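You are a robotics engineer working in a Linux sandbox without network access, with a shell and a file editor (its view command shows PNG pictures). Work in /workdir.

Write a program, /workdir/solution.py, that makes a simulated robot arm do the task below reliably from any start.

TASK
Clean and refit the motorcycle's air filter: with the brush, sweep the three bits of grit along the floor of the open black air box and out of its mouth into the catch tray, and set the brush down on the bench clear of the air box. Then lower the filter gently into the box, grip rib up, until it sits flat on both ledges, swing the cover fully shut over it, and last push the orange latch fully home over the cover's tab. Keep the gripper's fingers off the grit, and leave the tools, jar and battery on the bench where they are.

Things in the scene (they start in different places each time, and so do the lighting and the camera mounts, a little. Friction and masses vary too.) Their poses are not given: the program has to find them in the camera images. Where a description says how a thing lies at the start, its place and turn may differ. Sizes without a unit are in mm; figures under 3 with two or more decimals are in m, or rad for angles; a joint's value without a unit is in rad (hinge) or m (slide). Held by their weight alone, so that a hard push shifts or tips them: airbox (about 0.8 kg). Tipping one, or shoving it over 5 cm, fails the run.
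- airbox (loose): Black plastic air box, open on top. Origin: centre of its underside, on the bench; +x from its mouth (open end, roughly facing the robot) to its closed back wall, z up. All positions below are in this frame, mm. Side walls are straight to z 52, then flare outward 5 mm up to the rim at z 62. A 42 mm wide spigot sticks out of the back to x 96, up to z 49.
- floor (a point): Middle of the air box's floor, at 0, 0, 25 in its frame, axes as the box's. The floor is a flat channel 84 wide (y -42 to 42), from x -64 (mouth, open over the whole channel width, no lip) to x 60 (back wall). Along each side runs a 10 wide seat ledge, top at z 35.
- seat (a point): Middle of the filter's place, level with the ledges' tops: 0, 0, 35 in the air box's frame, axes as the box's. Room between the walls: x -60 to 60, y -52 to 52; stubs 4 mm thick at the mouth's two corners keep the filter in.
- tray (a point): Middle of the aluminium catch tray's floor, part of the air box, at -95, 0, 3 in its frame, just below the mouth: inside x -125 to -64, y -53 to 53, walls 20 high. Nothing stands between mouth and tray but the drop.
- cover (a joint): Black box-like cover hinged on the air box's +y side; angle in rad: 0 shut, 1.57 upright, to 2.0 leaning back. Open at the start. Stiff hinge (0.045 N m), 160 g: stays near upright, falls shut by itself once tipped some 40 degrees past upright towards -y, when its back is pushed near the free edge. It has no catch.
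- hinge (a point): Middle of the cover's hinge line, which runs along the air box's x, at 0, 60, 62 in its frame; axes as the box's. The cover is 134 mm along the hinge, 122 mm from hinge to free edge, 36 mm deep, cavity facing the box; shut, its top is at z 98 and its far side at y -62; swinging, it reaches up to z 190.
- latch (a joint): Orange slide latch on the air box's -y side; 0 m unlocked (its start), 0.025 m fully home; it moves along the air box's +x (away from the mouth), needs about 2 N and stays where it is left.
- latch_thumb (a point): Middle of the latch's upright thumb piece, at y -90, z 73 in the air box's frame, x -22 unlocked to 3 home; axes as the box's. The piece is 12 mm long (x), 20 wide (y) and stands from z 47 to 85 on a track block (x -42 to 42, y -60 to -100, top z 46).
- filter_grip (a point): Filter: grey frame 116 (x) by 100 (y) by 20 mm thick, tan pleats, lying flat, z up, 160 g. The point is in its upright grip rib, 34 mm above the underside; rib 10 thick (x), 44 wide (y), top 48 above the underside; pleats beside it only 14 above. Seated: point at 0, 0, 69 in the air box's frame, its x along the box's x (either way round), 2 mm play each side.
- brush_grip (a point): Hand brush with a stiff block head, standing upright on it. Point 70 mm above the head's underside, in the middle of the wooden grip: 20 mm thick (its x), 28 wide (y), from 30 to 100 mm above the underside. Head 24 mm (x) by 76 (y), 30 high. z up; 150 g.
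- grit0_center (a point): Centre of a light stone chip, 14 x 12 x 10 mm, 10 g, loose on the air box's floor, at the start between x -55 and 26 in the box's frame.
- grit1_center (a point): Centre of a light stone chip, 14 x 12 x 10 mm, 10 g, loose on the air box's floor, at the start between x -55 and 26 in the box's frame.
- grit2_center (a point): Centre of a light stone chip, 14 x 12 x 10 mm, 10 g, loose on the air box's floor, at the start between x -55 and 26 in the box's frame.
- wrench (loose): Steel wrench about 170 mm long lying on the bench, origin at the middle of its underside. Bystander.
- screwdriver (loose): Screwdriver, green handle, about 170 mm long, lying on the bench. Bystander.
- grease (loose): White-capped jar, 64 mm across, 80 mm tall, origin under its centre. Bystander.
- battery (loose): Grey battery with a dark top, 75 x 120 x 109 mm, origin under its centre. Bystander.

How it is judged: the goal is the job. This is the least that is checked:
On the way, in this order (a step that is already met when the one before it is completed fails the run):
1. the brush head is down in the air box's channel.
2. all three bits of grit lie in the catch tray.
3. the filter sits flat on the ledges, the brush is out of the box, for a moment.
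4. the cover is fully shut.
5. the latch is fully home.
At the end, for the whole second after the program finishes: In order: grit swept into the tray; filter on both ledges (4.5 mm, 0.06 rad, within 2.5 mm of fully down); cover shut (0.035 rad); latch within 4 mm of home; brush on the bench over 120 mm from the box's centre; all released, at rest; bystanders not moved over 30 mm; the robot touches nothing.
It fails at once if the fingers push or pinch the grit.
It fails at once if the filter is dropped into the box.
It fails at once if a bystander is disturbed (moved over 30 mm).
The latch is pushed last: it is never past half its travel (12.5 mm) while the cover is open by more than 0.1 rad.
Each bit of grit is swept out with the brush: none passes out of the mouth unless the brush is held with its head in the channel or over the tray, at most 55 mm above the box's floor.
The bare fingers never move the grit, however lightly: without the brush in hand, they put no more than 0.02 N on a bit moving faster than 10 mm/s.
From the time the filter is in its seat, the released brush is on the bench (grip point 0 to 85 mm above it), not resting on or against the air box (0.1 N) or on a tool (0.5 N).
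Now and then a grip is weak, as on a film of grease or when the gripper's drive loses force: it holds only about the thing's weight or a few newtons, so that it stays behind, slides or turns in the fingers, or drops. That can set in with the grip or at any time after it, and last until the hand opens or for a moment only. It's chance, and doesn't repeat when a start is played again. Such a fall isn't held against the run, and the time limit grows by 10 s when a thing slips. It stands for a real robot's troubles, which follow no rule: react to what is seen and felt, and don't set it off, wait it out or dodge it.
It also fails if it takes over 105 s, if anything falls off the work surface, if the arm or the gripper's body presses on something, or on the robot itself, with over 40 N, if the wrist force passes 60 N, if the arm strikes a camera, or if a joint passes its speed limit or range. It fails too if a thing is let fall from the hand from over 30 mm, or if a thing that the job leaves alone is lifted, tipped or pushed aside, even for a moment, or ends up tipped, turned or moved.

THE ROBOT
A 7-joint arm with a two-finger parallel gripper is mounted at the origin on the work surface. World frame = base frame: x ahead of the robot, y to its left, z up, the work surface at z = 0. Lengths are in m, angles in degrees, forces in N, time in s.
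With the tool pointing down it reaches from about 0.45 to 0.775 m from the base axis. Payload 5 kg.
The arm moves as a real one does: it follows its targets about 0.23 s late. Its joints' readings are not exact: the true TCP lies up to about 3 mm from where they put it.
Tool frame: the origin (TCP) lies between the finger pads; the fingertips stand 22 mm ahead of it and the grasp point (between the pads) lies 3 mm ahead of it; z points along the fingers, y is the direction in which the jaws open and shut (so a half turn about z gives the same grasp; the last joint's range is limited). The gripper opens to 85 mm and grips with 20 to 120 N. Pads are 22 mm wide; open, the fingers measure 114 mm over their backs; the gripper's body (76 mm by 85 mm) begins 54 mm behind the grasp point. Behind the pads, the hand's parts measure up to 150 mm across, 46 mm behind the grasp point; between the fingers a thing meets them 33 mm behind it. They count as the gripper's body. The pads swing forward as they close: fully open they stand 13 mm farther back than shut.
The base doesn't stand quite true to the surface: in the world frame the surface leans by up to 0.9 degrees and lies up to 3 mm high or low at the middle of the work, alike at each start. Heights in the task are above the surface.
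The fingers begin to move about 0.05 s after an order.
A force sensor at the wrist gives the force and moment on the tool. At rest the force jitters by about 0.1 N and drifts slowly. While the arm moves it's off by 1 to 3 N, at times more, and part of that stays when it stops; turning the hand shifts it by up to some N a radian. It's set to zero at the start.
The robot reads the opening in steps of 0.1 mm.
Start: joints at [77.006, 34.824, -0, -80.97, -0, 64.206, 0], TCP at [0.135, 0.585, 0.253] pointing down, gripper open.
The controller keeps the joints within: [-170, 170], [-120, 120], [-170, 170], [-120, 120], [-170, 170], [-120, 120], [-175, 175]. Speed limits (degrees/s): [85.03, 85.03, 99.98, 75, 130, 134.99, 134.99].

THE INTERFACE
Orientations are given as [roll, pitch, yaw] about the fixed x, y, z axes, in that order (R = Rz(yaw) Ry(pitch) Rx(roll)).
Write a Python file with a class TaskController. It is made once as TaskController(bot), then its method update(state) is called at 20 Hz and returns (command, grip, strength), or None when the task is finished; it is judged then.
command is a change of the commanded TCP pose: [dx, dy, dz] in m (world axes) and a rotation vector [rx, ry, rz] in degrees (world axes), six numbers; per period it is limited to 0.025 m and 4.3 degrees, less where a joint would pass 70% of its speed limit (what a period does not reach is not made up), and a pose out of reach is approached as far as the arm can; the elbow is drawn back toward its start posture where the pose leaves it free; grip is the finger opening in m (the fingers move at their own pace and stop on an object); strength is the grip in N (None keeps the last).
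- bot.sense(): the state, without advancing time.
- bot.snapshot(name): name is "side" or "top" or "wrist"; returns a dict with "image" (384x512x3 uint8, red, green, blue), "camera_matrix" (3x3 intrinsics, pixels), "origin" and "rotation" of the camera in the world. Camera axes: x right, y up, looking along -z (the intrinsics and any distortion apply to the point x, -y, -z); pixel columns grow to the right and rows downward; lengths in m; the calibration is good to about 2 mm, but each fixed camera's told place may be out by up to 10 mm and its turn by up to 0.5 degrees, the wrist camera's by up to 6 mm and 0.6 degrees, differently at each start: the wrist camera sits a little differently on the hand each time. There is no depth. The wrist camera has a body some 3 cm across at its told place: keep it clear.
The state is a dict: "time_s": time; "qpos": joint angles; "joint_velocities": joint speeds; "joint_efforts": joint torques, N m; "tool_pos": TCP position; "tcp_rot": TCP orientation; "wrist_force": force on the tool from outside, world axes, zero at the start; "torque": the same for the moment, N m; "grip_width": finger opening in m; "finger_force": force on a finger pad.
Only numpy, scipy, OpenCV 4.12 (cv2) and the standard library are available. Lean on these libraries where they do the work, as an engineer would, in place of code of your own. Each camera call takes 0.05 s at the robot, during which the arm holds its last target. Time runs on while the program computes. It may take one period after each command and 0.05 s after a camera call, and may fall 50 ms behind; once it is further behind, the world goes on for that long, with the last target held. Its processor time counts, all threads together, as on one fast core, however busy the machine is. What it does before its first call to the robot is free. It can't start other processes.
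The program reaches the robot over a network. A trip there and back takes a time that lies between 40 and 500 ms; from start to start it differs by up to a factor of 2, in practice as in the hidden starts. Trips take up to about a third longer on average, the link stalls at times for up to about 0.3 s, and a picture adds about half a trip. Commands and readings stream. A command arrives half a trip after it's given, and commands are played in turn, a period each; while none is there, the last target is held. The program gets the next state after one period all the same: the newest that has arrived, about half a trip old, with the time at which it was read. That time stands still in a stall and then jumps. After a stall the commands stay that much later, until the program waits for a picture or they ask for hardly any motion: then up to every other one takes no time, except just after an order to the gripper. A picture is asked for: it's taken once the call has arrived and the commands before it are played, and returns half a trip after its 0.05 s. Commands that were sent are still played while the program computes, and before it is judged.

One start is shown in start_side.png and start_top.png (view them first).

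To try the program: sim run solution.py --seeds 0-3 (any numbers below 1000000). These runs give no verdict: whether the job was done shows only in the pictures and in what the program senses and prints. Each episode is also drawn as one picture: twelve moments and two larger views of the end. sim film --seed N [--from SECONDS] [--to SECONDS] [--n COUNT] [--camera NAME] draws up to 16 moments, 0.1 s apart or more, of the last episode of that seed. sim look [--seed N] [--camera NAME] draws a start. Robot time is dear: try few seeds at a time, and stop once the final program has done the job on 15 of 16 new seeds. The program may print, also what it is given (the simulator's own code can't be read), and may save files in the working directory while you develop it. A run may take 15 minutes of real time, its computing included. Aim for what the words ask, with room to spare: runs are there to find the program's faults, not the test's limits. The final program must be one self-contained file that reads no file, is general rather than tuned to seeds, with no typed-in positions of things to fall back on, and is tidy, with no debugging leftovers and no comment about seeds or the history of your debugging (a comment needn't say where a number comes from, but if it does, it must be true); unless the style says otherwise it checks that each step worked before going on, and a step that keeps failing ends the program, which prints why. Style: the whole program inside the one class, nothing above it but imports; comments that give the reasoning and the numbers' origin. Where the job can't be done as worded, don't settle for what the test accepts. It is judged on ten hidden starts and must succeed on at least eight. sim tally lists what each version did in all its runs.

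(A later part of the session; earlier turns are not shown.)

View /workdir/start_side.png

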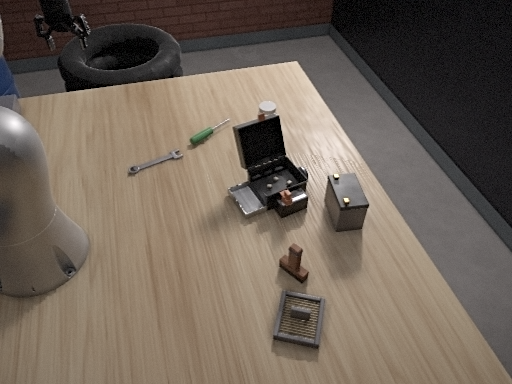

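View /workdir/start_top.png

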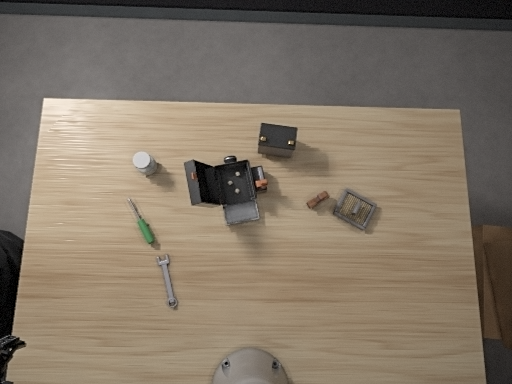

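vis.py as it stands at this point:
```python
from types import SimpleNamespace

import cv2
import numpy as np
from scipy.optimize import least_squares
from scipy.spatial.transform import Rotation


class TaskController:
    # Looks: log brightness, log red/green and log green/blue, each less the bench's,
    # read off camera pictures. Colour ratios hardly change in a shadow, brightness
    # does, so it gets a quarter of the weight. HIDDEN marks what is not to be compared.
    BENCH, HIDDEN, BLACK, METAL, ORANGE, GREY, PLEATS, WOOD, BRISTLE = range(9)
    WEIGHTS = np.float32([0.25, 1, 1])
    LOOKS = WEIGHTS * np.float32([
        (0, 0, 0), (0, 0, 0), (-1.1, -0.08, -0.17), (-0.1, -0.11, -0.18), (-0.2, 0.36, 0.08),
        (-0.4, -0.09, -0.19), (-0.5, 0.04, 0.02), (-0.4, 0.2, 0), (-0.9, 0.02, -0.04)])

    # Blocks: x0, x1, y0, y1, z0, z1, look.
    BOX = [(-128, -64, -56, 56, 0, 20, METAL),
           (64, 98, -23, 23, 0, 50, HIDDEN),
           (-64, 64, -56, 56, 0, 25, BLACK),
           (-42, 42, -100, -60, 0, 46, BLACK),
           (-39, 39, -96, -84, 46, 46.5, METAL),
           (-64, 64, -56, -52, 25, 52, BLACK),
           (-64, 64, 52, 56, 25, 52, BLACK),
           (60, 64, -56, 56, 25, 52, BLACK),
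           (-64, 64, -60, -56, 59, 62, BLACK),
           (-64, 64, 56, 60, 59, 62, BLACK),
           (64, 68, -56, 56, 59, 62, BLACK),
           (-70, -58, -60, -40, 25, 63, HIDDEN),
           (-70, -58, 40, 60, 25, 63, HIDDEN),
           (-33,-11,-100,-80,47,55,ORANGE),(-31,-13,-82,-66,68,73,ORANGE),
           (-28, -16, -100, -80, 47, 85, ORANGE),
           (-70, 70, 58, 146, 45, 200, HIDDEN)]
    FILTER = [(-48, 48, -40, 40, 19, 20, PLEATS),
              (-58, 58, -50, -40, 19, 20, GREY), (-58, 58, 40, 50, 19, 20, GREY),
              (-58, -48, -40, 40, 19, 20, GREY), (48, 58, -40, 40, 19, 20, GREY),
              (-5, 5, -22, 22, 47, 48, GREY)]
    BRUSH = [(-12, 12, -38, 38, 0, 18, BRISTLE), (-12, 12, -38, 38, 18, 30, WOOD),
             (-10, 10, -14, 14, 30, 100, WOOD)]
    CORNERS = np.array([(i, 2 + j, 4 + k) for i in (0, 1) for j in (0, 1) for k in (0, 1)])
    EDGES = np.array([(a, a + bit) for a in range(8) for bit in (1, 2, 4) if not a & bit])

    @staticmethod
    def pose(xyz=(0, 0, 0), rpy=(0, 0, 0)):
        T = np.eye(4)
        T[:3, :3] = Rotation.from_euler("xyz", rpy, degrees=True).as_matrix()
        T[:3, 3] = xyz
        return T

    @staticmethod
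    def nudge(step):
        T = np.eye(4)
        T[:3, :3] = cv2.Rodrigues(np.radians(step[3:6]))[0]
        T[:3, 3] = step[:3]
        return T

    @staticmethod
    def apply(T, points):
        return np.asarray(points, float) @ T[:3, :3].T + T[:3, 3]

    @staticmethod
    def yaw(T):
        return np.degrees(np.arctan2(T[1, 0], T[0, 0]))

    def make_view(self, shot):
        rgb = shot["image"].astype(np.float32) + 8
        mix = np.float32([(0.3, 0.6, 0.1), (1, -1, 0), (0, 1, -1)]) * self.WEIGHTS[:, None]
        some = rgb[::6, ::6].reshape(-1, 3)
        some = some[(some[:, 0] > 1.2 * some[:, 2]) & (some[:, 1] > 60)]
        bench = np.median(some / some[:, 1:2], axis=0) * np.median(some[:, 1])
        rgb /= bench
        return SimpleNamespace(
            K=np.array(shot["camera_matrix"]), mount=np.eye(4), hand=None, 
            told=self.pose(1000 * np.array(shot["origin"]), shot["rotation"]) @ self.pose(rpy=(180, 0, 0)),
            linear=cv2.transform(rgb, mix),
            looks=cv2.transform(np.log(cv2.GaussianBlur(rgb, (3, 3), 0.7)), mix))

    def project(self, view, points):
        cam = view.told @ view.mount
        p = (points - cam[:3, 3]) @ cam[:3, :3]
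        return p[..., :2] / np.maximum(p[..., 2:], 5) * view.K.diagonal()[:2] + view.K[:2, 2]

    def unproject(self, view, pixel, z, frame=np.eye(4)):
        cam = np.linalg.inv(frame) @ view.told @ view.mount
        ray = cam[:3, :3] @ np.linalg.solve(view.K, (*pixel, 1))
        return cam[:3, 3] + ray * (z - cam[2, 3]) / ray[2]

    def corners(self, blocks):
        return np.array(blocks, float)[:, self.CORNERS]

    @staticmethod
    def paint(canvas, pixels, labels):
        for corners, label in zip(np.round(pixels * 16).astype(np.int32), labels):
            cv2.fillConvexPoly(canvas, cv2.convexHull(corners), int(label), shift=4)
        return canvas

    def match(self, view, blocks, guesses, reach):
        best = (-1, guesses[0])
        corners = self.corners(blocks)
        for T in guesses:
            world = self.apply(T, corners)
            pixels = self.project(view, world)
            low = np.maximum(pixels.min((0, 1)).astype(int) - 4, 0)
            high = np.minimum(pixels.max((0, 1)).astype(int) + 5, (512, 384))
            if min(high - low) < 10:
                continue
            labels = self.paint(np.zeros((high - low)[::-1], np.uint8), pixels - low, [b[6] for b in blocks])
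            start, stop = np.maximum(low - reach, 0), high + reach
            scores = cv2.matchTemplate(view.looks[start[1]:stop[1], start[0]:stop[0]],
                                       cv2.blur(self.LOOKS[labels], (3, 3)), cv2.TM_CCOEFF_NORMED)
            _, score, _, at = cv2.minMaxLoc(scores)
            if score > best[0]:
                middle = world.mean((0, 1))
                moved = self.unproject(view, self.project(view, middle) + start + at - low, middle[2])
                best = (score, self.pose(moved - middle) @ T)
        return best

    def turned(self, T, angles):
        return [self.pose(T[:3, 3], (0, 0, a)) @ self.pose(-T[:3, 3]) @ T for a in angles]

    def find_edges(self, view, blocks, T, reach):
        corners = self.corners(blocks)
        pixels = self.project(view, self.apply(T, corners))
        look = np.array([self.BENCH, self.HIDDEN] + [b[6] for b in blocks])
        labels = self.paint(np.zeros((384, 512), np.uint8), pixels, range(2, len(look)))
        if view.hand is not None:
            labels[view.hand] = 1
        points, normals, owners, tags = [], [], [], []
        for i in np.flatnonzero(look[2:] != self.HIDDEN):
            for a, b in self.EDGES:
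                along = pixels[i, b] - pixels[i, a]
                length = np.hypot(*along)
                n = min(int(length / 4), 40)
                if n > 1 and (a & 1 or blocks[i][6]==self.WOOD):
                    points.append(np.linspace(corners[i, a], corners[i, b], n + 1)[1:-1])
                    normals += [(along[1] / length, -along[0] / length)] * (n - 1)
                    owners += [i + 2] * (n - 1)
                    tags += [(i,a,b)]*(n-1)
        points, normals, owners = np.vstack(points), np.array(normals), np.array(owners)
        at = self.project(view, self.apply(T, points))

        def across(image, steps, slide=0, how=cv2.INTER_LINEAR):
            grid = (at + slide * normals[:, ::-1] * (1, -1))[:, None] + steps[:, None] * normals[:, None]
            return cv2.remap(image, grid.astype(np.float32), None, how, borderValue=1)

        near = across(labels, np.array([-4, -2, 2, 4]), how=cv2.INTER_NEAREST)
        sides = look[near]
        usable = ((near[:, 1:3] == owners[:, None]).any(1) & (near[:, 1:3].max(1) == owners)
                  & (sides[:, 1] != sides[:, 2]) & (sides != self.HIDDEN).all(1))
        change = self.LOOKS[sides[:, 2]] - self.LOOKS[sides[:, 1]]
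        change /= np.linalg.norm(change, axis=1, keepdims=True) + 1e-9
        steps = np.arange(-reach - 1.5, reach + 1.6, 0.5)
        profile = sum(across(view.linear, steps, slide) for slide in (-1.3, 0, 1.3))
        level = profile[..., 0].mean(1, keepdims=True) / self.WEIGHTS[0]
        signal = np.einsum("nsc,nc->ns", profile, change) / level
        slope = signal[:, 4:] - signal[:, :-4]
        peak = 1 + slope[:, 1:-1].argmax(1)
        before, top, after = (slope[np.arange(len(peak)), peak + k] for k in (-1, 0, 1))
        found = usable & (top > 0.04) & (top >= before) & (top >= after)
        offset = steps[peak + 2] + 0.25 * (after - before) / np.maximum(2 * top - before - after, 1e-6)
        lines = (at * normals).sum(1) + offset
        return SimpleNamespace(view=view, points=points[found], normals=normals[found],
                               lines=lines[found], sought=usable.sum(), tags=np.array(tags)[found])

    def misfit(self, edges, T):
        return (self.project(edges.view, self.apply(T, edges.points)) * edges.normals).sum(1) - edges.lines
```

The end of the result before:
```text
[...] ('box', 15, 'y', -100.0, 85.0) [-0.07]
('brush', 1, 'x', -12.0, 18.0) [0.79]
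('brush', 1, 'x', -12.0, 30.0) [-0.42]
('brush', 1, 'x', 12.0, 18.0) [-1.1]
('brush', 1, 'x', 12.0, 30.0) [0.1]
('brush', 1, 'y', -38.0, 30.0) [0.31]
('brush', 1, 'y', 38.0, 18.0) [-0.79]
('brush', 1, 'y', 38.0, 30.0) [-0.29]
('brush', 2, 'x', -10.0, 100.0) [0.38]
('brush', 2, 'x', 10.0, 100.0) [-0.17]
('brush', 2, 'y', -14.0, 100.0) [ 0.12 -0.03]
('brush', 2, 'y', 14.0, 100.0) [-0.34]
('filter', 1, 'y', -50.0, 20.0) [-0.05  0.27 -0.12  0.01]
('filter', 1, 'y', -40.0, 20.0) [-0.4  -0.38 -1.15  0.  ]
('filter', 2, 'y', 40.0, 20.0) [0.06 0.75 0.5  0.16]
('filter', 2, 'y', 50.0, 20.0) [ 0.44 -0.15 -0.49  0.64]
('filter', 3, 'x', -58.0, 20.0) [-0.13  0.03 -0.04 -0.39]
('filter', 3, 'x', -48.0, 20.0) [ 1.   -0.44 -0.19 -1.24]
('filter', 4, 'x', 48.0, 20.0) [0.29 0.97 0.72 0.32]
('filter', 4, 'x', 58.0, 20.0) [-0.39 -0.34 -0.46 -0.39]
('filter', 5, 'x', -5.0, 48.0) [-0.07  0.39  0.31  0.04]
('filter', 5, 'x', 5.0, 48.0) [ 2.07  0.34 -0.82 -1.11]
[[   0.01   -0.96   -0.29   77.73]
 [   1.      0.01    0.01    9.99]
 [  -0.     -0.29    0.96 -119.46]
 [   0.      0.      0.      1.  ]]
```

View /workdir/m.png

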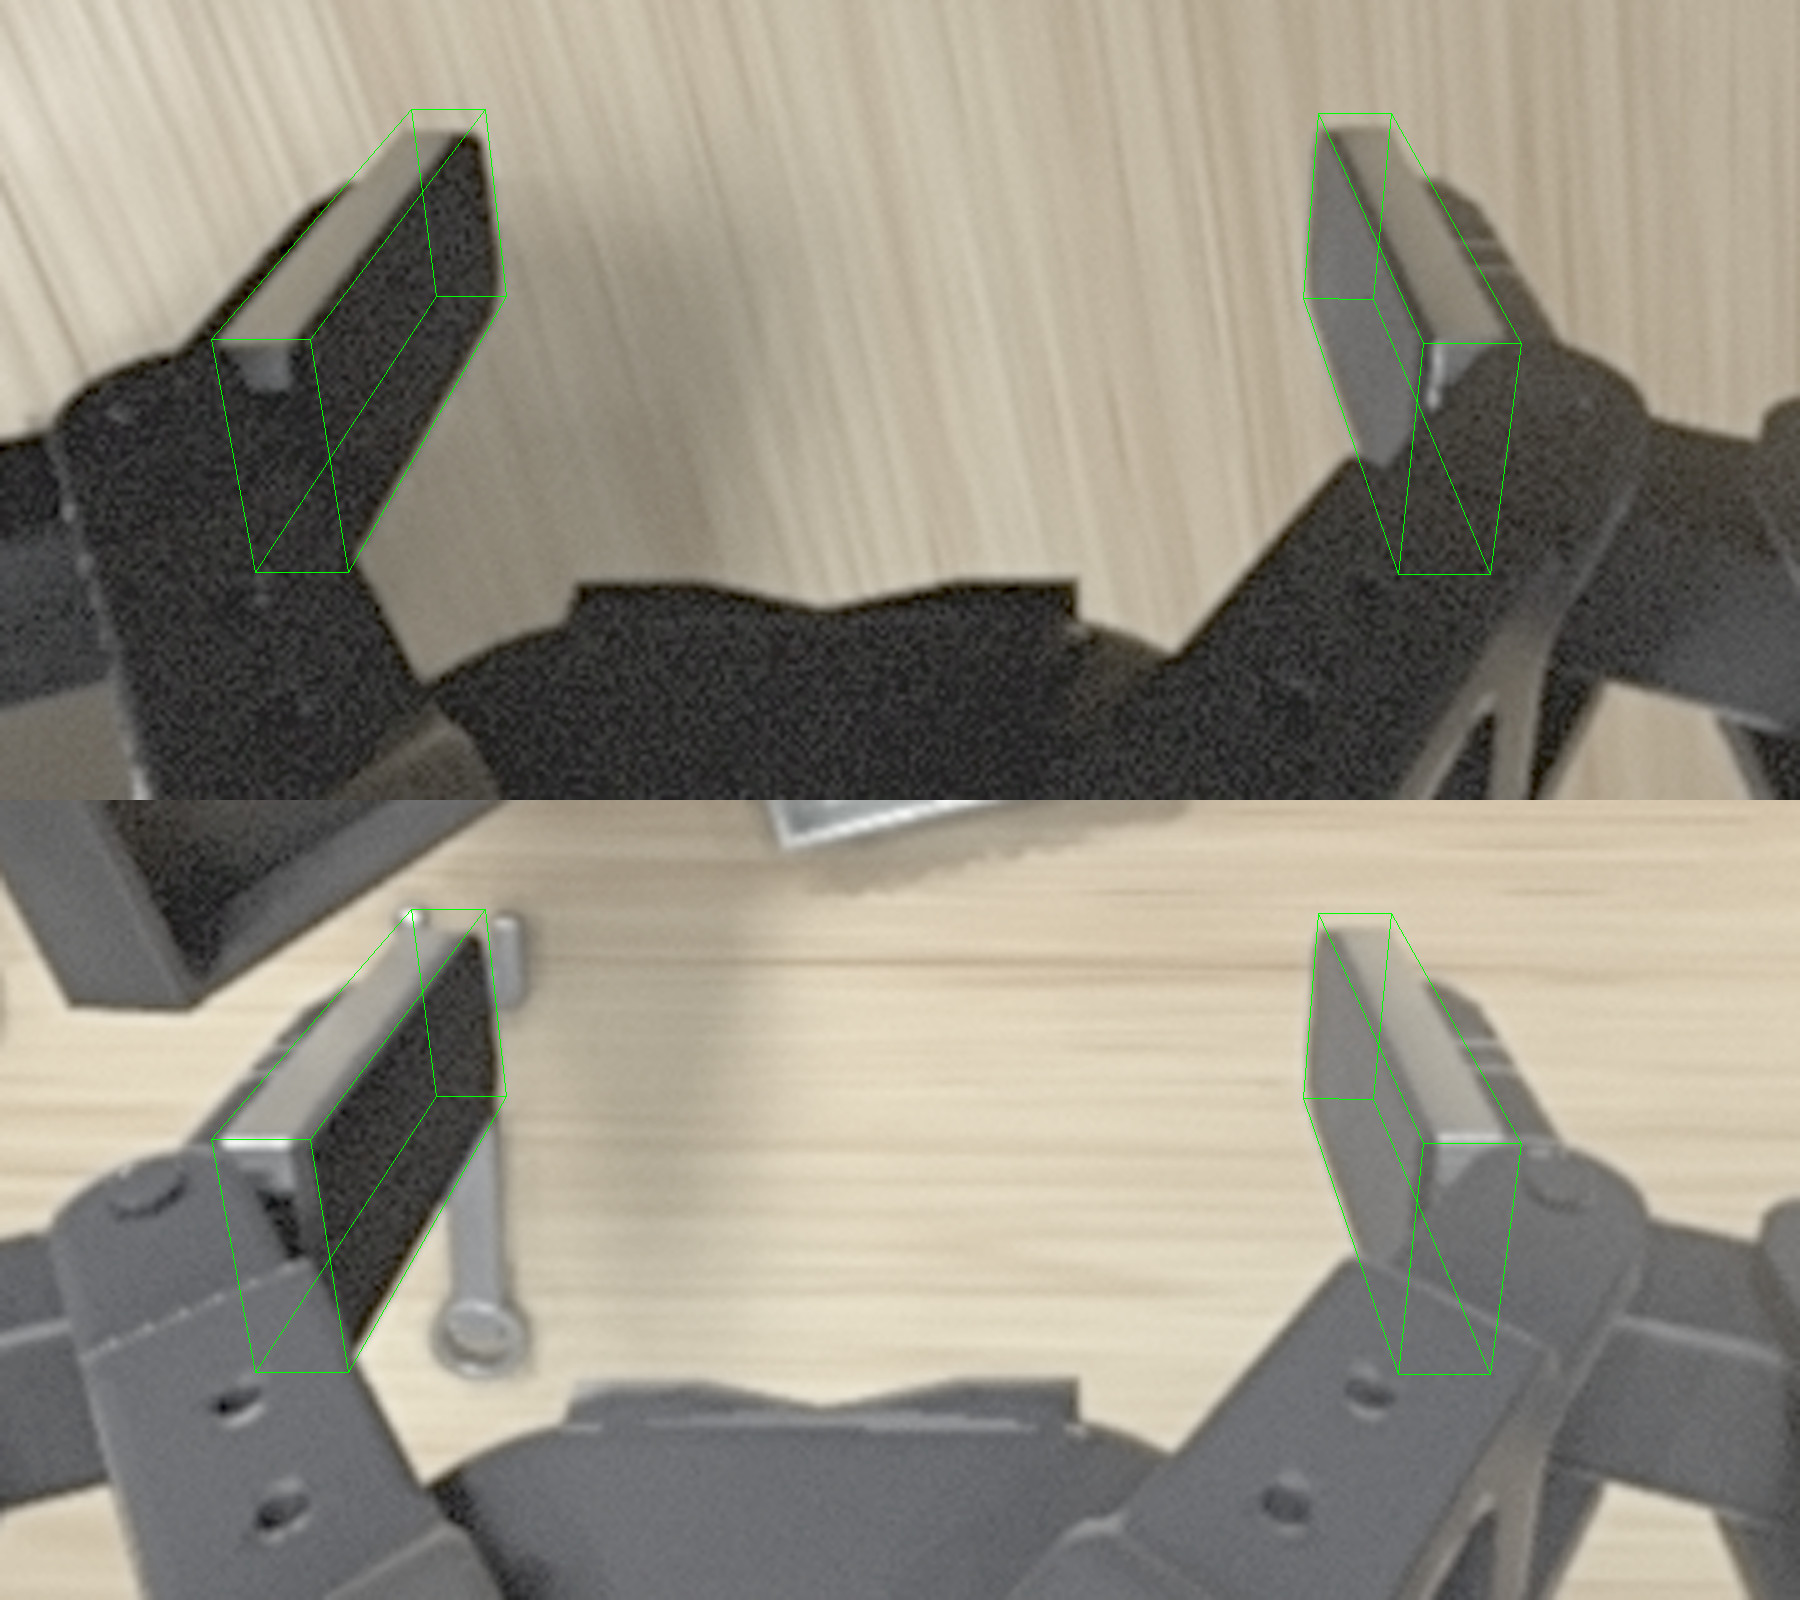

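```bash
cd /workdir; cat > solution.py <<'E'
from types import SimpleNamespace

import cv2
import numpy as np
from scipy.optimize import least_squares
from scipy.spatial.transform import Rotation


class TaskController:
    """Sweeps out the air box, seats the filter, shuts the cover and pushes the latch home.

    The top camera finds each thing roughly. The wrist camera, calibrated on the spot, then
    fits a block model to its edges; the last millimetres of height are found by touch.
    The job is a generator that yields one command per period. Lengths are in mm, angles in
    degrees, and poses are 4x4 matrices.
    """

    class Failed(Exception):
        """The job cannot go on."""

    class Retry(Exception):
        """This try at a step went wrong; another may work."""

    # ------------------------------------------------------------------ models

    # A look is log brightness, log red/green and log green/blue, each less the bench's, as
    # read off camera pictures. A shadow changes only the first, so that one counts less.
    # HIDDEN marks parts whose shape is uncertain and whose edges are left alone.
    BENCH, HIDDEN, BLACK, METAL, ORANGE, GREY, PLEATS, WOOD = range(8)
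    WEIGHTS = np.float32([0.25, 1, 1])
    LOOKS = WEIGHTS * np.float32([
        (0, 0, 0), (-0.8, -0.03, -0.08), (-1.1, -0.08, -0.17), (-0.1, -0.11, -0.18),
        (-0.2, 0.36, 0.08), (-0.4, -0.09, -0.19), (-0.5, 0.04, 0.02), (-0.4, 0.2, 0)])

    # Blocks (x0, x1, y0, y1, z0, z1, look) in the order they are painted, lowest first.
    # Sizes are the task's; those it leaves out were measured in wrist pictures.
    BODY = [(-128, -64, -56, 56, 0, 20, METAL),       # tray
            (64, 98, -23, 23, 0, 50, HIDDEN),         # spigot
            (-64, 64, -56, 56, 0, 25, BLACK),         # floor
            (-42, 42, -100, -60, 0, 46, BLACK),       # latch track and its bright strip
            (-39, 39, -96, -84, 46, 46.5, METAL),
            (-64, 64, -56, -52, 25, 52, BLACK),       # walls
            (-64, 64, 52, 56, 25, 52, BLACK),
            (60, 64, -56, 56, 25, 52, BLACK),
            (-64, 64, -59.6, -56, 59, 62, BLACK),     # flared rim
            (-64, 64, 56, 59.6, 59, 62, BLACK),
            (64, 67.6, -56, 56, 59, 62, BLACK),
            (-70, -58, -60, -40, 25, 63, HIDDEN),     # stubs at the mouth
            (-70, -58, 40, 60, 25, 63, HIDDEN)]
    OPEN_BOX = BODY + [(-32, -12, -100, -80, 47, 55, ORANGE),    # latch: foot, lip, thumb
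                       (-31, -13, -82, -66, 68, 73, ORANGE),
                       (-28, -16, -100, -80, 47, 85, ORANGE),
                       (-70, 70, 58, 135, 45, 190, HIDDEN)]      # cover, at any open angle
    SHUT_BOX = BODY + [(-67, 67, -62, 60, 62, 98, BLACK),
                       (-34, 16, -101, -62, 47, 86, HIDDEN)]     # latch, anywhere on its way
    FILTER = SimpleNamespace(
        name="filter", thickness=10,
        grip_height=42,    # of the TCP: the fingertips stay 6 mm above the pleats
        blocks=[(-48, 48, -40, 40, 19, 20, PLEATS),
                (-58, 58, -50, -40, 19, 20, GREY), (-58, 58, 40, 50, 19, 20, GREY),
                (-58, -48, -40, 40, 19, 20, GREY), (48, 58, -40, 40, 19, 20, GREY),
                (-5, 5, -22, 22, 20, 48, GREY)])
    BRUSH = SimpleNamespace(
        name="brush", thickness=20,
        grip_height=78,    # of the TCP: the handle's top stays 8 mm short of the hand
        blocks=[(-11, 11, -37, 37, 0, 19, BENCH),     # bristles: no different from a shadow
                (-12, 12, -38, 38, 19, 30, WOOD), (-10, 10, -14, 14, 30, 100, WOOD)])
    CORNERS = np.array([(i, 2 + j, 4 + k) for i in (0, 1) for j in (0, 1) for k in (0, 1)])
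    EDGES = [(a, a + bit) for a in range(8) for bit in (1, 2, 4) if not a & bit]

    PERIOD = 0.05
    TIPS = 22           # shut fingertips ahead of the TCP
    CARRY_Z = 122       # underside of a carried thing: above the battery (109) and brush (100)
    OVER_COVER_Z = 240  # TCP height at which the fingertips clear the upright cover and its tab
    STRENGTH = 40       # N, ample for 160 g
    TRIES = 4

    def __init__(self, bot):
        cv2.setNumThreads(1)
        self.bot = bot
        self.state = bot.sense()
        self.target = self.tcp()
        self.opening = 85
        self.mount = np.eye(4)      # true wrist camera in the frame of the told one
        self.camera_on_hand = None  # told wrist camera in the tool frame
        self.held = None            # thing in the fingers, and its pose in the tool frame
        self.in_hand = None
        self.box = None
        self.places = {}            # last known pose of the brush and the filter
        self.top_view = None
        self.swept = False
        self.job = self.run()

    def update(self, state):
        self.state = state
        try:
            return next(self.job, None)
        except (self.Failed, self.Retry) as why:
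            self.say(f"giving up: {why}")
            return None

    def say(self, text):
        print(f"[{self.state['time_s']:5.1f} s] {text}")

    # ------------------------------------------------------------------ the job

    def run(self):
        self.survey()
        for step in (self.calibrate, self.clean, self.fit_filter, self.shut_cover,
                     self.push_latch):
            yield from self.insist(step)
        self.say("done")

    def insist(self, step):
        for _ in range(self.TRIES):
            try:
                return (yield from step())
            except self.Retry as why:
                self.say(f"{step.__name__}: {why}")
        raise self.Failed(f"{step.__name__} failed {self.TRIES} times")

    def survey(self):
        """Rough places, good to some 20 mm, while the arm is out of the top camera's way."""
        view = self.top_view = self.take("top")
        found = {"air box": self.search_box(view), "brush": self.search(view, self.BRUSH),
                 "filter": self.search(view, self.FILTER)}
        for name, (score, T) in found.items():
            if score < 0.45:
                raise self.Failed(f"the top camera does not show the {name}")
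            self.places[name] = T
        self.box = self.places.pop("air box")

    def calibrate(self):
        """Solve for the box's pose and the wrist camera's true mount together.

        The told mount is up to 6 mm out and the filter has 2 mm of play. A mount error turns
        with the hand while the box stays put, so views at different yaws tell the two apart.
        The finger pads, whose place on the hand is known, add the camera's height.
        """
        views, poses = [], []
        for turn, height in ((60, self.OVER_COVER_Z), (-20, self.OVER_COVER_Z), (-90, 175)):
            over = self.apply(self.box, (-25, -15, height))
            view = yield from self.look_from(over, self.yaw(self.box) + turn)
            _, T = self.match(view, self.OPEN_BOX, self.turned(self.box, (-6, -3, 0, 3, 6)), 25)
            self.box, _ = self.fit([view], self.OPEN_BOX, T)
            views.append(view)
            poses.append(self.box)
        start = self.box
        traces = [self.find_edges(v, self.OPEN_BOX, T, 2) for v, T in zip(views, poses)]
        pads = []
        spread = np.array([4, 4, 4, 0.3, 0.3, 0.3, 50, 50, 10, 0.5, 0.5, 50])

        def residuals(x):
            self.mount, self.box = self.nudge(x[:6]), start @ self.nudge(x[6:])
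            for view in views:
                view.camera = view.told @ self.mount
            return np.concatenate([self.misfit(t, self.box) for t in traces]
                                  + [self.misfit(t, t.view.tcp) for t in pads] + [x / spread])

        x = np.zeros(12)
        for reach in (6, 3, 2):
            x = self.solve(residuals, x)
            residuals(x)
            traces = [self.find_edges(v, self.OPEN_BOX, self.box, 2) for v in views]
            pads = [self.find_pads(v, reach) for v in views]
        quality = self.quality(traces, self.box)
        if quality < 0.5:
            raise self.Retry(f"only {quality:.0%} of the air box's edges fit")
        self.say(f"air box at {self.describe(self.box)}, {quality:.0%} of its edges fit")

    def clean(self):
        """Sweep until the camera shows a bare floor, then put the brush on the bench."""
        if not self.held:
            yield from self.pick(self.BRUSH)
        if not self.swept:
            yield from self.sweep()
        yield from self.put_down()

    def sweep(self):
        yield from self.carry_over_box(35)
        # The head enters 13 mm from the back wall and stops 6 mm above the grit. It then goes
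        # behind the last bit (9 mm half diagonal, 12 mm half head, 4 to spare), but no
        # farther than the wall, which it meets at x 48.
        x = min(max((bit[0] for bit in self.grit), default=26) + 25, 47.5)
        yield from self.move(self.holding_at(35, 70))
        yield from self.move(self.holding_at(35, 41), speed=50)
        yield from self.move(self.holding_at(x, 41), speed=40)
        yield from self.feel(self.holding_at(x, 21), speed=9)
        z = self.held_in_box()[2, 3]
        self.say(f"brush down at x {x:.1f}, z {z:.1f} (floor 25)")
        # Skimming the floor drags the grit but not the box. At x -59 the head's face is 7 mm
        # past the mouth, and the brush is still over the floor should the grip fail.
        yield from self.move(self.holding_at(x, z + 1.5))
        yield from self.move(self.holding_at(-59, z + 1.5), speed=60)
        yield from self.move(self.holding_at(-48, z + 4))
        yield from self.move(self.holding_at(-48, 75))
        yield from self.move(self.holding_at(-130, 95))
        view = yield from self.look()
        self.grit, caught = self.find_grit(view)
        self.say(f"grit: {len(self.grit)} on the floor, {caught} in the tray")
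        self.update_box(view, self.OPEN_BOX)
        self.check_hold(view)
        if self.grit:
            raise self.Retry("grit is left on the floor")
        self.swept = True

    def fit_filter(self):
        if not self.held:
            yield from self.pick(self.FILTER)
        yield from self.carry_over_box(0)
        yield from self.move(self.holding_at(0, 68))
        yield from self.feel(self.holding_at(0, 41), speed=22)
        yield from self.feel(self.holding_at(0, 31), speed=7)
        z = self.held_in_box()[2, 3]
        self.say(f"filter down at z {z:.1f} (ledges 35)")
        yield from self.release()
        yield from self.rise(130)
        view = yield from self.look_from(self.apply(self.box, (-15, -20, 170)), self.yaw(self.box) - 90)
        T, quality = self.fit([view], [(-70, 70, -62, 62, 19, 20, self.BLACK)] + self.FILTER.blocks, self.box @ self.pose((0, 0, 35)))
        self.say(f"filter seen at {self.describe(np.linalg.inv(self.box) @ T)} {quality}")

    def shut_cover(self):
        """Tip the cover over with the side of the shut fingers, then feel that it is down."""
        def behind(angle):
            # Fingertips on the cover's back (36 mm deep), 100 mm from the hinge at y 60, z 62.
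            cos, sin = np.cos(angle), np.sin(angle)
            return self.tips_at((0, 60 - 100 * cos + 36 * sin + 11, 62 + 100 * sin + 36 * cos))

        self.opening = 0
        yield from self.rise(self.OVER_COVER_Z)
        # Leaning fully back the cover reaches y 144; the pads reach 11 mm from the TCP.
        yield from self.move(self.tips_at((0, 172, self.OVER_COVER_Z - self.TIPS)))
        yield from self.move(self.tips_at((0, 172, 140)))
        yield from self.move(*map(behind, np.linspace(2.0, 0.5, 9)), speed=80)
        yield from self.move(self.tips_at((0, -45, 135)))
        yield from self.move(self.tips_at((0, -45, 105)), speed=60)
        yield from self.feel(self.tips_at((0, -45, 93)), speed=7)
        z = (np.linalg.inv(self.box) @ self.target)[2, 3] - self.TIPS
        self.say(f"cover's top felt at z {z:.1f} (shut 98)")
        yield from self.rise(150)

    def push_latch(self):
        travel = yield from self.look_at_latch()
        yield from self.move(self.tips_at((travel - 50, -91, 115), 0))
        yield from self.move(self.tips_at((travel - 50, -91, 66), 0), speed=100)
        yield from self.feel(self.tips_at((-13, -91, 66), 0), speed=20, limit=8)
        yield from self.move(self.tips_at((-22, -91, 68), 0))
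        yield from self.rise(140)
        travel = yield from self.look_at_latch()
        self.say(f"latch at {travel:.1f} of 25 mm")
        if travel < 23:
            raise self.Retry("the latch is not home")

    def look_at_latch(self):
        view = yield from self.look_from(self.apply(self.box, (-25, -80, 185)), self.yaw(self.box))
        self.update_box(view, self.SHUT_BOX)
        xs, ys = np.arange(-45, 30, 0.5), np.arange(-97, -86)
        red = self.plan_view(view, self.box, xs, ys, 75)[..., 1].mean(0)
        return xs[red > (red.max() + red.min()) / 2].mean() + 22

    # ------------------------------------------------------------------ handling things

    def pick(self, thing):
        T = yield from self.locate(thing)
        grasp = self.grasp_for(thing, T)
        self.opening = thing.thickness + 26
        yield from self.move(grasp @ self.pose((0, 0, -55)))
        yield from self.move(grasp, speed=110)
        yield from self.settle()
        yield from self.set_fingers(0)
        if abs(self.width() - thing.thickness) > 3:
            yield from self.set_fingers(thing.thickness + 26)
            raise self.Retry(f"the fingers missed the {thing.name}")
        self.held, self.in_hand = thing, np.linalg.inv(grasp) @ T
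        yield from self.move(self.pose((0, 0, 15)) @ self.target)
        self.check_hold((yield from self.look()))

    def grasp_for(self, thing, T):
        """Of the two grasps across the thing's x, the one that turns least on the way to the box."""
        grasps = [T @ self.pose((0, 0, thing.grip_height), (180, 0, turn)) for turn in (90, -90)]
        return min(grasps, key=lambda G: abs(self.twist(G) - self.twist(self.tips_at((0, 0, 0))))
                   + 1000 * (abs(self.twist(G)) > 160))

    def locate(self, thing):
        T = self.places[thing.name]
        yield from self.rise(165)
        view = yield from self.look_from((*T[:2, 3], 165), self.yaw(self.grasp_for(thing, T)))
        _, T = self.match(view, thing.blocks, self.turned(T, range(-20, 21, 4)), 35)
        T, quality = self.fit([view], thing.blocks, T)
        self.say(f"{thing.name} at {self.describe(T)}, {quality:.0%} of its edges fit")
        self.places[thing.name] = T
        return T

    def check_hold(self, view):
        thing = self.held
        T, quality = self.fit([view], thing.blocks, view.tcp @ self.in_hand, (0.5, 10, 10, 10, 0.5, 0.5))
        d = np.linalg.inv(view.tcp @ self.in_hand) @ T
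        self.say(f"hold {d[:3,3].round(1)} {Rotation.from_matrix(d[:3,:3]).as_rotvec(degrees=True).round(1)} {quality:.2f} w {self.width():.1f} f {self.state['finger_force']:.1f}")

    def carry_over_box(self, x):
        yield from self.rise(self.CARRY_Z + self.held.grip_height)
        yield from self.move(self.holding_at(x, self.CARRY_Z, -8))
        yield from self.move(self.holding_at(x, 72))
        self.check_hold((yield from self.look()))

    def put_down(self):
        spot = self.free_spot()
        T = self.target @ self.in_hand
        rest = self.pose((*spot, self.box[2, 3]), (0, 0, self.yaw(T))) @ np.linalg.inv(self.in_hand)
        yield from self.rise(self.CARRY_Z + self.held.grip_height)
        yield from self.move(self.pose((0, 0, self.CARRY_Z)) @ rest)
        yield from self.move(self.pose((0, 0, 9)) @ rest)
        yield from self.feel(self.pose((0, 0, -9)) @ rest, speed=9)
        self.say(f"{self.held.name} set down at {self.describe(self.target @ self.in_hand)}")
        yield from self.release()

    def release(self):
        thing, self.held = self.held, None
        self.places[thing.name] = self.target @ self.in_hand
        yield from self.set_fingers(thing.thickness + 26)

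    def free_spot(self):
        """Bare bench within easy reach, near the box's latch side but out of the way."""
        xs, ys = np.arange(250, 900, 5), np.arange(-650, 650, 5)
        looks = self.plan_view(self.top_view, np.eye(4), xs, ys, 0) / self.WEIGHTS
        bare = (looks[..., 0] > -0.6) & (np.abs(looks[..., 1:]).max(2) < 0.08)
        room = 5 * cv2.distanceTransform(bare.astype(np.uint8), cv2.DIST_L2, 5)
        spots = np.stack(np.meshgrid(xs, ys), -1)

        def distance(point):
            return np.linalg.norm(spots - point[:2], axis=-1)

        allowed = (np.abs(distance(np.zeros(2)) - 590) < 110) & (distance(self.box[:, 3]) > 200)
        merit = np.minimum(room, 95) - 0.1 * distance(self.apply(self.box, (-100, -200, 0)))
        return spots[allowed][merit[allowed].argmax()]

    def holding_at(self, x, z, y=0):
        """TCP pose that puts the held thing's underside there in the box, square to it.

        Of the two ways round, this is the one with the camera away from the open cover.
        """
        poses = [self.box @ self.pose((x, y, z), (0, 0, turn)) @ np.linalg.inv(self.in_hand)
                 for turn in (0, 180)]
        return min(poses, key=lambda T: T[:3, 0] @ self.box[:3, 1])

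    def held_in_box(self):
        return np.linalg.inv(self.box) @ self.target @ self.in_hand

    def tips_at(self, point, turn=-90):
        """TCP pose, pointing down, with the shut fingertips at a point in the box's frame."""
        return self.box @ self.pose(point, (180, 0, turn)) @ self.pose((0, 0, -self.TIPS))

    # ------------------------------------------------------------------ motion

    def tcp(self):
        return self.pose(1000 * np.array(self.state["tool_pos"]), self.state["tcp_rot"])

    def width(self):
        return 1000 * self.state["grip_width"]

    def command(self, T):
        """Spend one period sending the target to T."""
        shift, turn = self.between(self.target, T)
        self.target = T
        yield [*(shift / 1000), *turn], self.opening / 1000, self.STRENGTH

    def joints(self, T):
        """Rough angles of the base, shoulder, elbow and last joint, for pacing a move.

        Shoulder 360 mm up, links of 420 and 400 mm and 277 mm from wrist to TCP: these
        reproduce the start pose from the start joints.
        """
        x, y, z = self.apply(T, (0, 0, -277)) - (0, 0, 360)
        cos = (x * x + y * y + z * z - 420 ** 2 - 400 ** 2) / (2 * 420 * 400)
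        elbow = np.arccos(np.clip(cos, -1, 1))
        shoulder = np.arctan2(np.hypot(x, y), z) - elbow / 2
        return np.r_[np.degrees([np.arctan2(y, x), shoulder, elbow]), self.twist(T)]

    def twist(self, T):
        """The hand's yaw less its bearing from the base: the last joint allows 175 either way."""
        return (self.yaw(T) - np.degrees(np.arctan2(T[1, 3], T[0, 3])) + 180) % 360 - 180

    def path(self, goals, speed):
        """One pose per period along straight legs through the goals, eased in and out."""
        def coordinates(T):
            # The yaw is counted through the last joint's range, never across its gap.
            yaw = self.twist(T) + np.degrees(np.arctan2(T[1, 3], T[0, 3]))
            return np.r_[T[:3, 3], self.between(self.pose(rpy=(180, 0, yaw)), T)[1], yaw]

        def pose_of(c):
            return self.nudge(c[:6]) @ self.pose(rpy=(180, 0, c[6]))

        ends = [coordinates(T) for T in (self.target, *goals)]
        knots = np.vstack([ends[0]] + [np.linspace(a, b, 7)[1:] for a, b in zip(ends, ends[1:])])
        steps = np.diff(knots, axis=0)
        joint_steps = np.abs(np.diff([self.joints(pose_of(c)) for c in knots], axis=0))
        # Rates stay below those at which the controller cuts a command short: 86 degrees/s
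        # for the hand and 70 % of each joint's limit.
        seconds = np.max([np.linalg.norm(steps[:, :3], axis=1) / speed,
                          np.linalg.norm(steps[:, 3:] * (1.6, 1.6, 1.6, 1), axis=1) / 80,
                          (joint_steps / (52, 52, 46, 85)).max(1)], axis=0)
        times = np.r_[0, np.cumsum(seconds + 1e-6)]
        rates = np.convolve(np.ones(int(np.ceil(times[-1] / self.PERIOD))), np.ones(4))
        clock = times[-1] * np.cumsum(rates) / rates.sum()
        return map(pose_of, np.transpose([np.interp(clock, times, k) for k in knots.T]))

    def move(self, *goals, speed=330):
        for T in self.path(goals, speed):
            yield from self.command(T)

    def rise(self, z):
        if self.target[2, 3] < z - 3:
            yield from self.move(self.pose((0, 0, z - self.target[2, 3])) @ self.target)

    def settle(self):
        """Wait for the arm to arrive. If it stops elsewhere a command was cut short."""
        start = self.state["time_s"]
        while True:
            yield from self.command(self.target)
            shift, turn = self.between(self.target, self.tcp())
            if np.linalg.norm(shift) < 0.5 and np.linalg.norm(turn) < 0.2:
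                return
            waited = self.state["time_s"] - start
            if waited > 2.5 or waited > 1.2 and np.abs(self.state["joint_velocities"]).max() < 0.6:
                self.say(f"resync {shift} {turn}")
                self.target = self.tcp()
                return

    def feel(self, goal, speed, limit=4):
        """Creep towards the goal, stopping where the resistance passes the limit; tell if it did."""
        yield from self.settle()
        way = goal[:3, 3] - self.target[:3, 3]
        way /= np.linalg.norm(way)
        free = np.array(self.state["wrist_force"])
        poses = self.path([goal], speed)
        late = 0
        while late < 30 and (goal[:3, 3] - self.tcp()[:3, 3]) @ way > 0.3:
            yield from self.command(next(poses, goal))
            late += self.target is goal
            if (free - self.state["wrist_force"]) @ way > limit:
                ahead = (self.target[:3, 3] - self.tcp()[:3, 3]) @ way
                yield from self.command(self.pose(-ahead * way) @ self.target)
                return True
        return False

    def set_fingers(self, opening):
        """Order an opening and wait until the fingers have reached it or stopped on something."""
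        self.opening = opening
        start = since = self.state["time_s"]
        first = last = self.width()
        while abs(self.width() - opening) > 3 and self.state["time_s"] - start < 2:
            yield from self.command(self.target)
            if abs(self.width() - last) > 0.3:
                last, since = self.width(), self.state["time_s"]
            elif last != first and self.state["time_s"] - since > 0.14:
                return

    # ------------------------------------------------------------------ vision

    def look(self):
        yield from self.settle()
        return self.take("wrist")

    def look_from(self, over, yaw):
        """Wrist picture from above a point. The camera sits 75 mm out along the tool's x, so
        the hand stands back, which brings the point into the picture above the fingers."""
        yield from self.move(self.pose(over, (180, 0, yaw)) @ self.pose((-45, 0, 0)))
        return (yield from self.look())

    def take(self, name):
        """A picture as looks, with its camera's pose (x right, y down, z ahead)."""
        shot = self.bot.snapshot(name)
        rgb = shot["image"].astype(np.float32) + 8    # the offset quiets noise in the blacks
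        some = rgb[::6, ::6].reshape(-1, 3)
        some = some[(some[:, 0] > 1.2 * some[:, 2]) & (some[:, 1] > 60)]    # the bench's wood
        rgb /= np.median(some / some[:, 1:2], axis=0) * np.median(some[:, 1])
        mix = np.float32([(0.3, 0.6, 0.1), (1, -1, 0), (0, 1, -1)]) * self.WEIGHTS[:, None]
        told = self.pose(1000 * np.array(shot["origin"]), shot["rotation"])
        told = told @ self.pose(rpy=(180, 0, 0))
        view = SimpleNamespace(
            K=np.array(shot["camera_matrix"]), told=told, camera=told, tcp=None,
            hand=np.zeros(rgb.shape[:2], np.uint8), linear=cv2.transform(rgb, mix),
            looks=cv2.transform(np.log(cv2.GaussianBlur(rgb, (3, 3), 0.7)), mix))
        if name == "wrist":
            if self.camera_on_hand is None:
                self.state = self.bot.sense()
                self.camera_on_hand = np.linalg.inv(self.tcp()) @ told
            view.tcp = told @ np.linalg.inv(self.camera_on_hand)
            view.camera = told @ self.mount
            hand = self.project(view, self.apply(view.tcp, self.corners(self.hand_blocks())))
            self.paint(view.hand, hand, [1] * len(hand))
        return view

    def hand_blocks(self):
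        """Pads, links and body in the tool frame, a little oversize: they hide what is behind."""
        half = self.width() / 2
        tip = self.TIPS - 13 * (half / 42.5) ** 3    # the pads swing back 13 mm as they open
        blocks = [(-38, 38, -45, 45, -100, -55)]
        for side in (-1, 1):
            blocks += [(-12, 12, side * half, side * (half + 14), tip - 38, tip),
                       (-20, 20, side * half, side * 80, -70, tip - 36)]
        return blocks

    def project(self, view, points):
        p = (points - view.camera[:3, 3]) @ view.camera[:3, :3]
        return p[..., :2] / np.maximum(p[..., 2:], 5) * view.K.diagonal()[:2] + view.K[:2, 2]

    def unproject(self, view, pixel, z):
        ray = view.camera[:3, :3] @ np.linalg.solve(view.K, (*pixel, 1))
        return view.camera[:3, 3] + ray * (z - view.camera[2, 3]) / ray[2]

    def plan_view(self, view, frame, xs, ys, z):
        """The looks on a level grid in some frame: a row for each y, a column for each x."""
        grid = np.stack(np.broadcast_arrays(xs, ys[:, None], z), -1)
        pixels = self.project(view, self.apply(frame, grid)).astype(np.float32)
        return cv2.remap(view.looks, pixels, None, cv2.INTER_LINEAR, borderValue=(-1, 0, 0))

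    def corners(self, blocks):
        return np.array(blocks, float)[:, self.CORNERS]

    @staticmethod
    def paint(canvas, pixels, labels):
        for corners, label in zip(np.round(pixels * 16).astype(np.int32), labels):
            cv2.fillConvexPoly(canvas, cv2.convexHull(corners), int(label), shift=4)
        return canvas

    def red_spots(self, view, z):
        """Points at height z, within reach, where the picture is redder than the bench."""
        red = (view.looks[..., 1] > 0.09) & (view.hand == 0)
        red = cv2.morphologyEx(red.astype(np.uint8), cv2.MORPH_CLOSE, np.ones((3, 3)))
        _, _, stats, centres = cv2.connectedComponentsWithStats(red)
        areas = stats[1:, cv2.CC_STAT_AREA]
        spots = [self.unproject(view, centres[i + 1], z) for i in np.argsort(-areas) if areas[i] > 12]
        return [p for p in spots if p[0] > 200 and 330 < np.hypot(*p[:2]) < 850][:6]

    def search_box(self, view):
        """Try each red spot as the latch, with the mouth within 50 degrees of the robot's -x."""
        guesses = [self.pose(spot, (0, 0, yaw)) @ self.pose((22, 85, -75))
                   for spot in self.red_spots(view, 75) for yaw in range(-50, 51, 10)]
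        _, T = self.match(view, self.OPEN_BOX, guesses, 4)
        return self.match(view, self.OPEN_BOX, self.turned(T, range(-8, 9, 2)), 4)

    def search(self, view, thing):
        if thing is self.BRUSH:
            guesses = [self.pose((*spot[:2], 0), (0, 0, yaw))
                       for spot in self.red_spots(view, 50) for yaw in range(0, 180, 10)]
            return self.match(view, thing.blocks, guesses, 6)
        middle = self.pose(self.unproject(view, view.K[:2, 2], 0))
        _, T = self.match(view, thing.blocks, self.turned(middle, range(0, 180, 18)), 170)
        return self.match(view, thing.blocks, self.turned(T, range(0, 180, 6)), 6)

    def match(self, view, blocks, guesses, reach):
        """Paint the model at each guess and slide it up to `reach` pixels over the picture.

        Returns the best correlation and the pose, shifted level, that goes with it.
        """
        best = (-1, np.eye(4))
        corners = self.corners(blocks)
        for T in guesses:
            world = self.apply(T, corners)
            pixels = self.project(view, world)
            low = np.maximum(pixels.min((0, 1)).astype(int) - 4, 0)
            high = np.minimum(pixels.max((0, 1)).astype(int) + 5, view.hand.shape[::-1])
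            if min(high - low) < 10:
                continue
            labels = np.zeros((high - low)[::-1], np.uint8)
            self.paint(labels, pixels - low, [block[6] for block in blocks])
            start, stop = np.maximum(low - reach, 0), high + reach
            scores = cv2.matchTemplate(view.looks[start[1]:stop[1], start[0]:stop[0]],
                                       cv2.blur(self.LOOKS[labels], (3, 3)), cv2.TM_CCOEFF_NORMED)
            _, score, _, at = cv2.minMaxLoc(scores)
            if score > best[0]:
                middle = world.mean((0, 1))
                pixel = self.project(view, middle) + start + at - low
                best = (score, self.pose(self.unproject(view, pixel, middle[2]) - middle) @ T)
        return best

    def find_edges(self, view, blocks, T, reach):
        """Trace the model's edges that are in sight and have different looks on their sides."""
        corners = self.corners(blocks)
        pixels = self.project(view, self.apply(T, corners))
        look = np.array([self.BENCH, self.HIDDEN] + [block[6] for block in blocks])
        labels = self.paint(np.zeros_like(view.hand), pixels, range(2, len(look)))
        labels[view.hand > 0] = self.HIDDEN
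        points, normals, owners = [], [], []
        for i, block in enumerate(blocks):
            for a, b in self.EDGES:
                # Upright faces mirror the bench's colour, so only top edges are trusted,
                # except on the brush, which is red all over.
                if a & 1 or block[6] == self.WOOD:
                    along = pixels[i, b] - pixels[i, a]
                    length = np.hypot(*along) + 1e-9
                    count = int(np.clip(length / 4 - 1, 1, 40))
                    points.append(np.linspace(corners[i, a], corners[i, b], count + 2)[1:-1])
                    normals += [(along[1] / length, -along[0] / length)] * count
                    owners += [i + 2] * count
        points, normals = np.vstack(points), np.array(normals)
        at = self.project(view, self.apply(T, points))
        near = self.across(labels, at, normals, np.array([-4, -2, 2, 4]), cv2.INTER_NEAREST)
        sides = look[near]
        use = ((near[:, 1:3].max(1) == owners) & (sides[:, 1] != sides[:, 2])
               & (sides != self.HIDDEN).all(1))
        change = self.LOOKS[sides[:, 2]] - self.LOOKS[sides[:, 1]]
        return self.trace(view, T, points, normals, change * use[:, None], reach)

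    def find_pads(self, view, reach):
        """Trace the tip and the far edge of each open pad's face, short of the round corners."""
        points, normals = [], []
        for y in (-42.5, 42.5):
            for ends in (((-7, y, 9), (6, y, 9)), ((-11, y, 4), (-11, y, -12))):
                a, b = self.project(view, self.apply(view.tcp, ends))
                normal = (b - a)[::-1] * (1, -1) / np.linalg.norm(b - a)
                inward = self.project(view, view.tcp[:3, 3]) - a
                points += list(np.linspace(*ends, 6))
                normals += [normal * np.sign(normal @ inward)] * 6
        change = np.tile(-self.LOOKS[self.BLACK], (len(points), 1))
        return self.trace(view, view.tcp, np.array(points), np.array(normals), change, reach)

    def across(self, image, at, normals, steps, how=cv2.INTER_LINEAR):
        grid = at[:, None] + steps[:, None] * normals[:, None]
        return cv2.remap(image, grid.astype(np.float32), None, how, borderValue=self.HIDDEN)

    def trace(self, view, T, points, normals, change, reach):
        """Along each point's normal, find where the colour changes most in the expected way.

        Plain colours are used, as their logarithm would pull a blurred edge to its dark side.
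        """
        at = self.project(view, self.apply(T, points))
        steps = np.arange(-reach - 1.5, reach + 1.6, 0.5)
        profile = sum(self.across(view.linear, at + slide * normals[:, ::-1] * (1, -1), normals, steps)
                      for slide in (-1.3, 0, 1.3))
        size = np.linalg.norm(change, axis=1, keepdims=True)
        brightness = profile[..., 0].mean(1, keepdims=True) / self.WEIGHTS[0]
        signal = np.einsum("nsc,nc->ns", profile, change) / (brightness * size + 1e-9)
        slope = signal[:, 4:] - signal[:, :-4]
        peak = 1 + slope[:, 1:-1].argmax(1)
        before, top, after = (slope[np.arange(len(peak)), peak + k] for k in (-1, 0, 1))
        found = (top > 0.04) & (top >= before) & (top >= after)
        offset = steps[peak + 2] + (after - before) / 4 / np.maximum(2 * top - before - after, 1e-6)
        return SimpleNamespace(view=view, points=points[found], normals=normals[found],
                               lines=((at * normals).sum(1) + offset)[found],
                               sought=np.count_nonzero(size))

    def misfit(self, trace, T):
        """Pixels from each model point to the edge traced for it."""
        at = self.project(trace.view, self.apply(T, trace.points))
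        return (at * trace.normals).sum(1) - trace.lines

    def quality(self, traces, T):
        """Share of the edge points sought that were found within 1.2 pixels."""
        good = sum(np.count_nonzero(np.abs(self.misfit(t, T)) < 1.2) for t in traces)
        return good / max(sum(t.sought for t in traces), 20)

    @staticmethod
    def solve(residuals, x):
        return least_squares(residuals, x, loss="soft_l1", f_scale=0.5, ftol=1e-3, max_nfev=15).x

    def fit(self, views, blocks, start, spread=(50, 50, 5, 0.4, 0.4, 50)):
        """Refine a pose on the edges; returns it with its quality.

        `spread` is how far each of the six coordinates may be from the start, in the thing's
        own frame. The default suits a thing that stands on the bench.
        """
        def residuals(x):
            T = start @ self.nudge(x)
            return np.concatenate([self.misfit(t, T) for t in traces] + [x / spread])

        x = np.zeros(6)
        for reach in (5, 3, 2):
            traces = [self.find_edges(v, blocks, start @ self.nudge(x), reach) for v in views]
            x = self.solve(residuals, x)
        return start @ self.nudge(x), self.quality(traces, start @ self.nudge(x))

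    def update_box(self, view, blocks):
        """Follow the box if it has been nudged along the bench."""
        T, quality = self.fit([view], blocks, self.box, (20, 20, 0.05, 0.01, 0.01, 20))
        self.say(f"box moved {self.describe(np.linalg.inv(self.box) @ T)} {quality:.2f}")

    def find_grit(self, view):
        """The bits on the floor (x, y in the box's frame), and how many lie in the tray."""
        xs, ys = np.arange(-62, 57), np.arange(-41, 42)
        light = self.plan_view(view, self.box, xs, ys, 33)[..., 0] / self.WEIGHTS[0]
        mask = cv2.morphologyEx(light, cv2.MORPH_TOPHAT, np.ones((31, 31))) > 0.5
        mask = cv2.morphologyEx(mask.astype(np.uint8), cv2.MORPH_OPEN, np.ones((6, 6)))
        centres = cv2.connectedComponentsWithStats(mask)[3][1:]
        return list(centres + (xs[0], ys[0])), 0

    # ------------------------------------------------------------------ geometry

    @staticmethod
    def pose(xyz=(0, 0, 0), rpy=(0, 0, 0)):
        T = np.eye(4)
        T[:3, :3] = Rotation.from_euler("xyz", rpy, degrees=True).as_matrix()
        T[:3, 3] = xyz
        return T

    @staticmethod
    def nudge(step):
        """Pose from a shift and a rotation vector."""
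        T = np.eye(4)
        T[:3, :3] = cv2.Rodrigues(np.radians(step[3:]))[0]
        T[:3, 3] = step[:3]
        return T

    @staticmethod
    def between(A, B):
        """Shift and rotation vector, in world axes, from pose A to pose B."""
        turn = Rotation.from_matrix(B[:3, :3] @ A[:3, :3].T).as_rotvec(degrees=True)
        return B[:3, 3] - A[:3, 3], turn

    @staticmethod
    def apply(T, points):
        return np.asarray(points, float) @ T[:3, :3].T + T[:3, 3]

    @staticmethod
    def yaw(T):
        return np.degrees(np.arctan2(T[1, 0], T[0, 0]))

    def turned(self, T, angles):
        """The pose turned on the spot about the vertical by each angle."""
        return [self.pose(T[:3, 3], (0, 0, a)) @ self.pose(-T[:3, 3]) @ T for a in angles]

    def describe(self, T):
        return "({:.1f}, {:.1f}, {:.1f}), yaw {:.1f}".format(*T[:3, 3], self.yaw(T))
E
python3 - <<'E'
s=open('solution.py').read()
s=s.replace("""of its edges fit")

    def clean""","""of its edges fit")
        self.grit, _ = self.find_grit(views[-1])
        self.say(f"{self.grit} {x.round(2)}")

    def clean""")
open('solution.py','w').write(s)
E
cat > wrap.txt <<'E'

import pickle, time
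Base = TaskController
class Spy:
    def __init__(s, bot): s.bot=bot; s.shots=[]
    def sense(s): return s.bot.sense()
    def snapshot(s, n):
        k=s.bot.snapshot(n); c=s.c
        s.shots.append(dict(name=n,shot=k,state=c.state,box=c.box,mount=c.mount,in_hand=c.in_hand,held=c.held and c.held.name,places=dict(c.places),coh=c.camera_on_hand)); return k
class TaskController(Base):
    def __init__(s, bot):
        Base.__init__(s, Spy(bot)); s.bot.c=s; s.log=[]
    def dump(s):
        tag='%04d'%(int(abs(s.bot.shots[0]['shot']['origin'][0])*1e7)%10000)
        pickle.dump((s.bot.shots,s.log),open(f'd/run{tag}.pkl','wb')); print('log',tag)
    def update(s, st):
        try: r=Base.update(s, st)
        except Exception:
            import traceback; print(traceback.format_exc()); r=None
        s.log.append((st,s.target,s.opening))
        if r is None or st['time_s']>103: s.dump(); return None
        return s.fault(r)
    def fault(s, r): return r
E
cat > dev.sh <<'E'
cat solution.py wrap.txt $2 > dev.py; sim run dev.py --seeds $1
E
sh dev.sh 1
```

```text
seed 1: ran (69.37 s, 0.69 s of it while the program computed)
  peaks (forces smoothed over 0.04 s; joint_speed as a share of its limit): {'wrist_N': 48.12, 'joint_speed': 0.57}
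  printed:
    [  7.7 s] calibrate: only 41% of the air box's edges fit
    [ 15.0 s] air box at (622.9, 148.0, 0.1), yaw 14.5, 89% of its edges fit
    [ 15.0 s] [array([-13.07142857, -29.1031746 ]), array([-42.42675159,   3.70063694]), array([11.03947368, 20.17763158])] [  5.52  -2.02   0.2    0.39  -0.08   0.17   0.77   0.48 -11.56   1.
       2.57  -0.96]
    [ 17.9 s] brush at (517.1, -389.8, -1.5), yaw 144.5, 79% of its edges fit
    [ 21.2 s] hold [-0.2  5.1 -4.6] [ 9.4  0.1 -0. ] 0.84 w 19.6 f 39.0
    [ 24.8 s] hold [-0.  -0.  -7.5] [ 8.4  0.1 -0.4] 0.98 w 19.6 f 39.0
    [ 29.4 s] brush down at x 36.0, z 21.0 (floor 25)
    [ 33.1 s] grit: 0 on the floor, 0 in the tray
    [ 33.1 s] box moved (0.4, -1.1, -0.0), yaw 0.1 0.62
    [ 33.1 s] hold [-0.1  7.3 -6.1] [13.6  0.  -0.2] 0.78 w 19.5 f 40.6
    [ 37.5 s] brush set down at (575.0, -70.0, -3.3), yaw -165.5
    [ 39.7 s] filter at (628.8, -288.5, 4.5), yaw 163.9, 99% of its edges fit
    [ 43.2 s] hold [-0.4  0.4 -1.4] [ 2.7  0.  -0.1] 0.43 w 9.4 f 38.9
    [ 46.5 s] hold [-1.2 -0.8 -1.8] [-0.9  0.1  0. ] 0.64 w 9.4 f 38.9
    [ 50.4 s] filter down at z 36.4 (ledges 35)
    [ 52.2 s] filter seen at (0.6, 0.1, 34.4), yaw 0.3 0.6084507042253521
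    [ 59.5 s] cover's top felt at z 98.2 (shut 98)
    [ 61.7 s] box moved (-0.5, -6.1, -0.1), yaw 0.3 0.92
    [ 67.7 s] box moved (-0.3, -5.9, -0.0), yaw 0.6 0.96
    [ 67.7 s] latch at 25.8 of 25 mm
    [ 67.7 s] done
    log 9967
seed 1 drawn, picture: /workdir/pics/film_3_1.png
1 run
```

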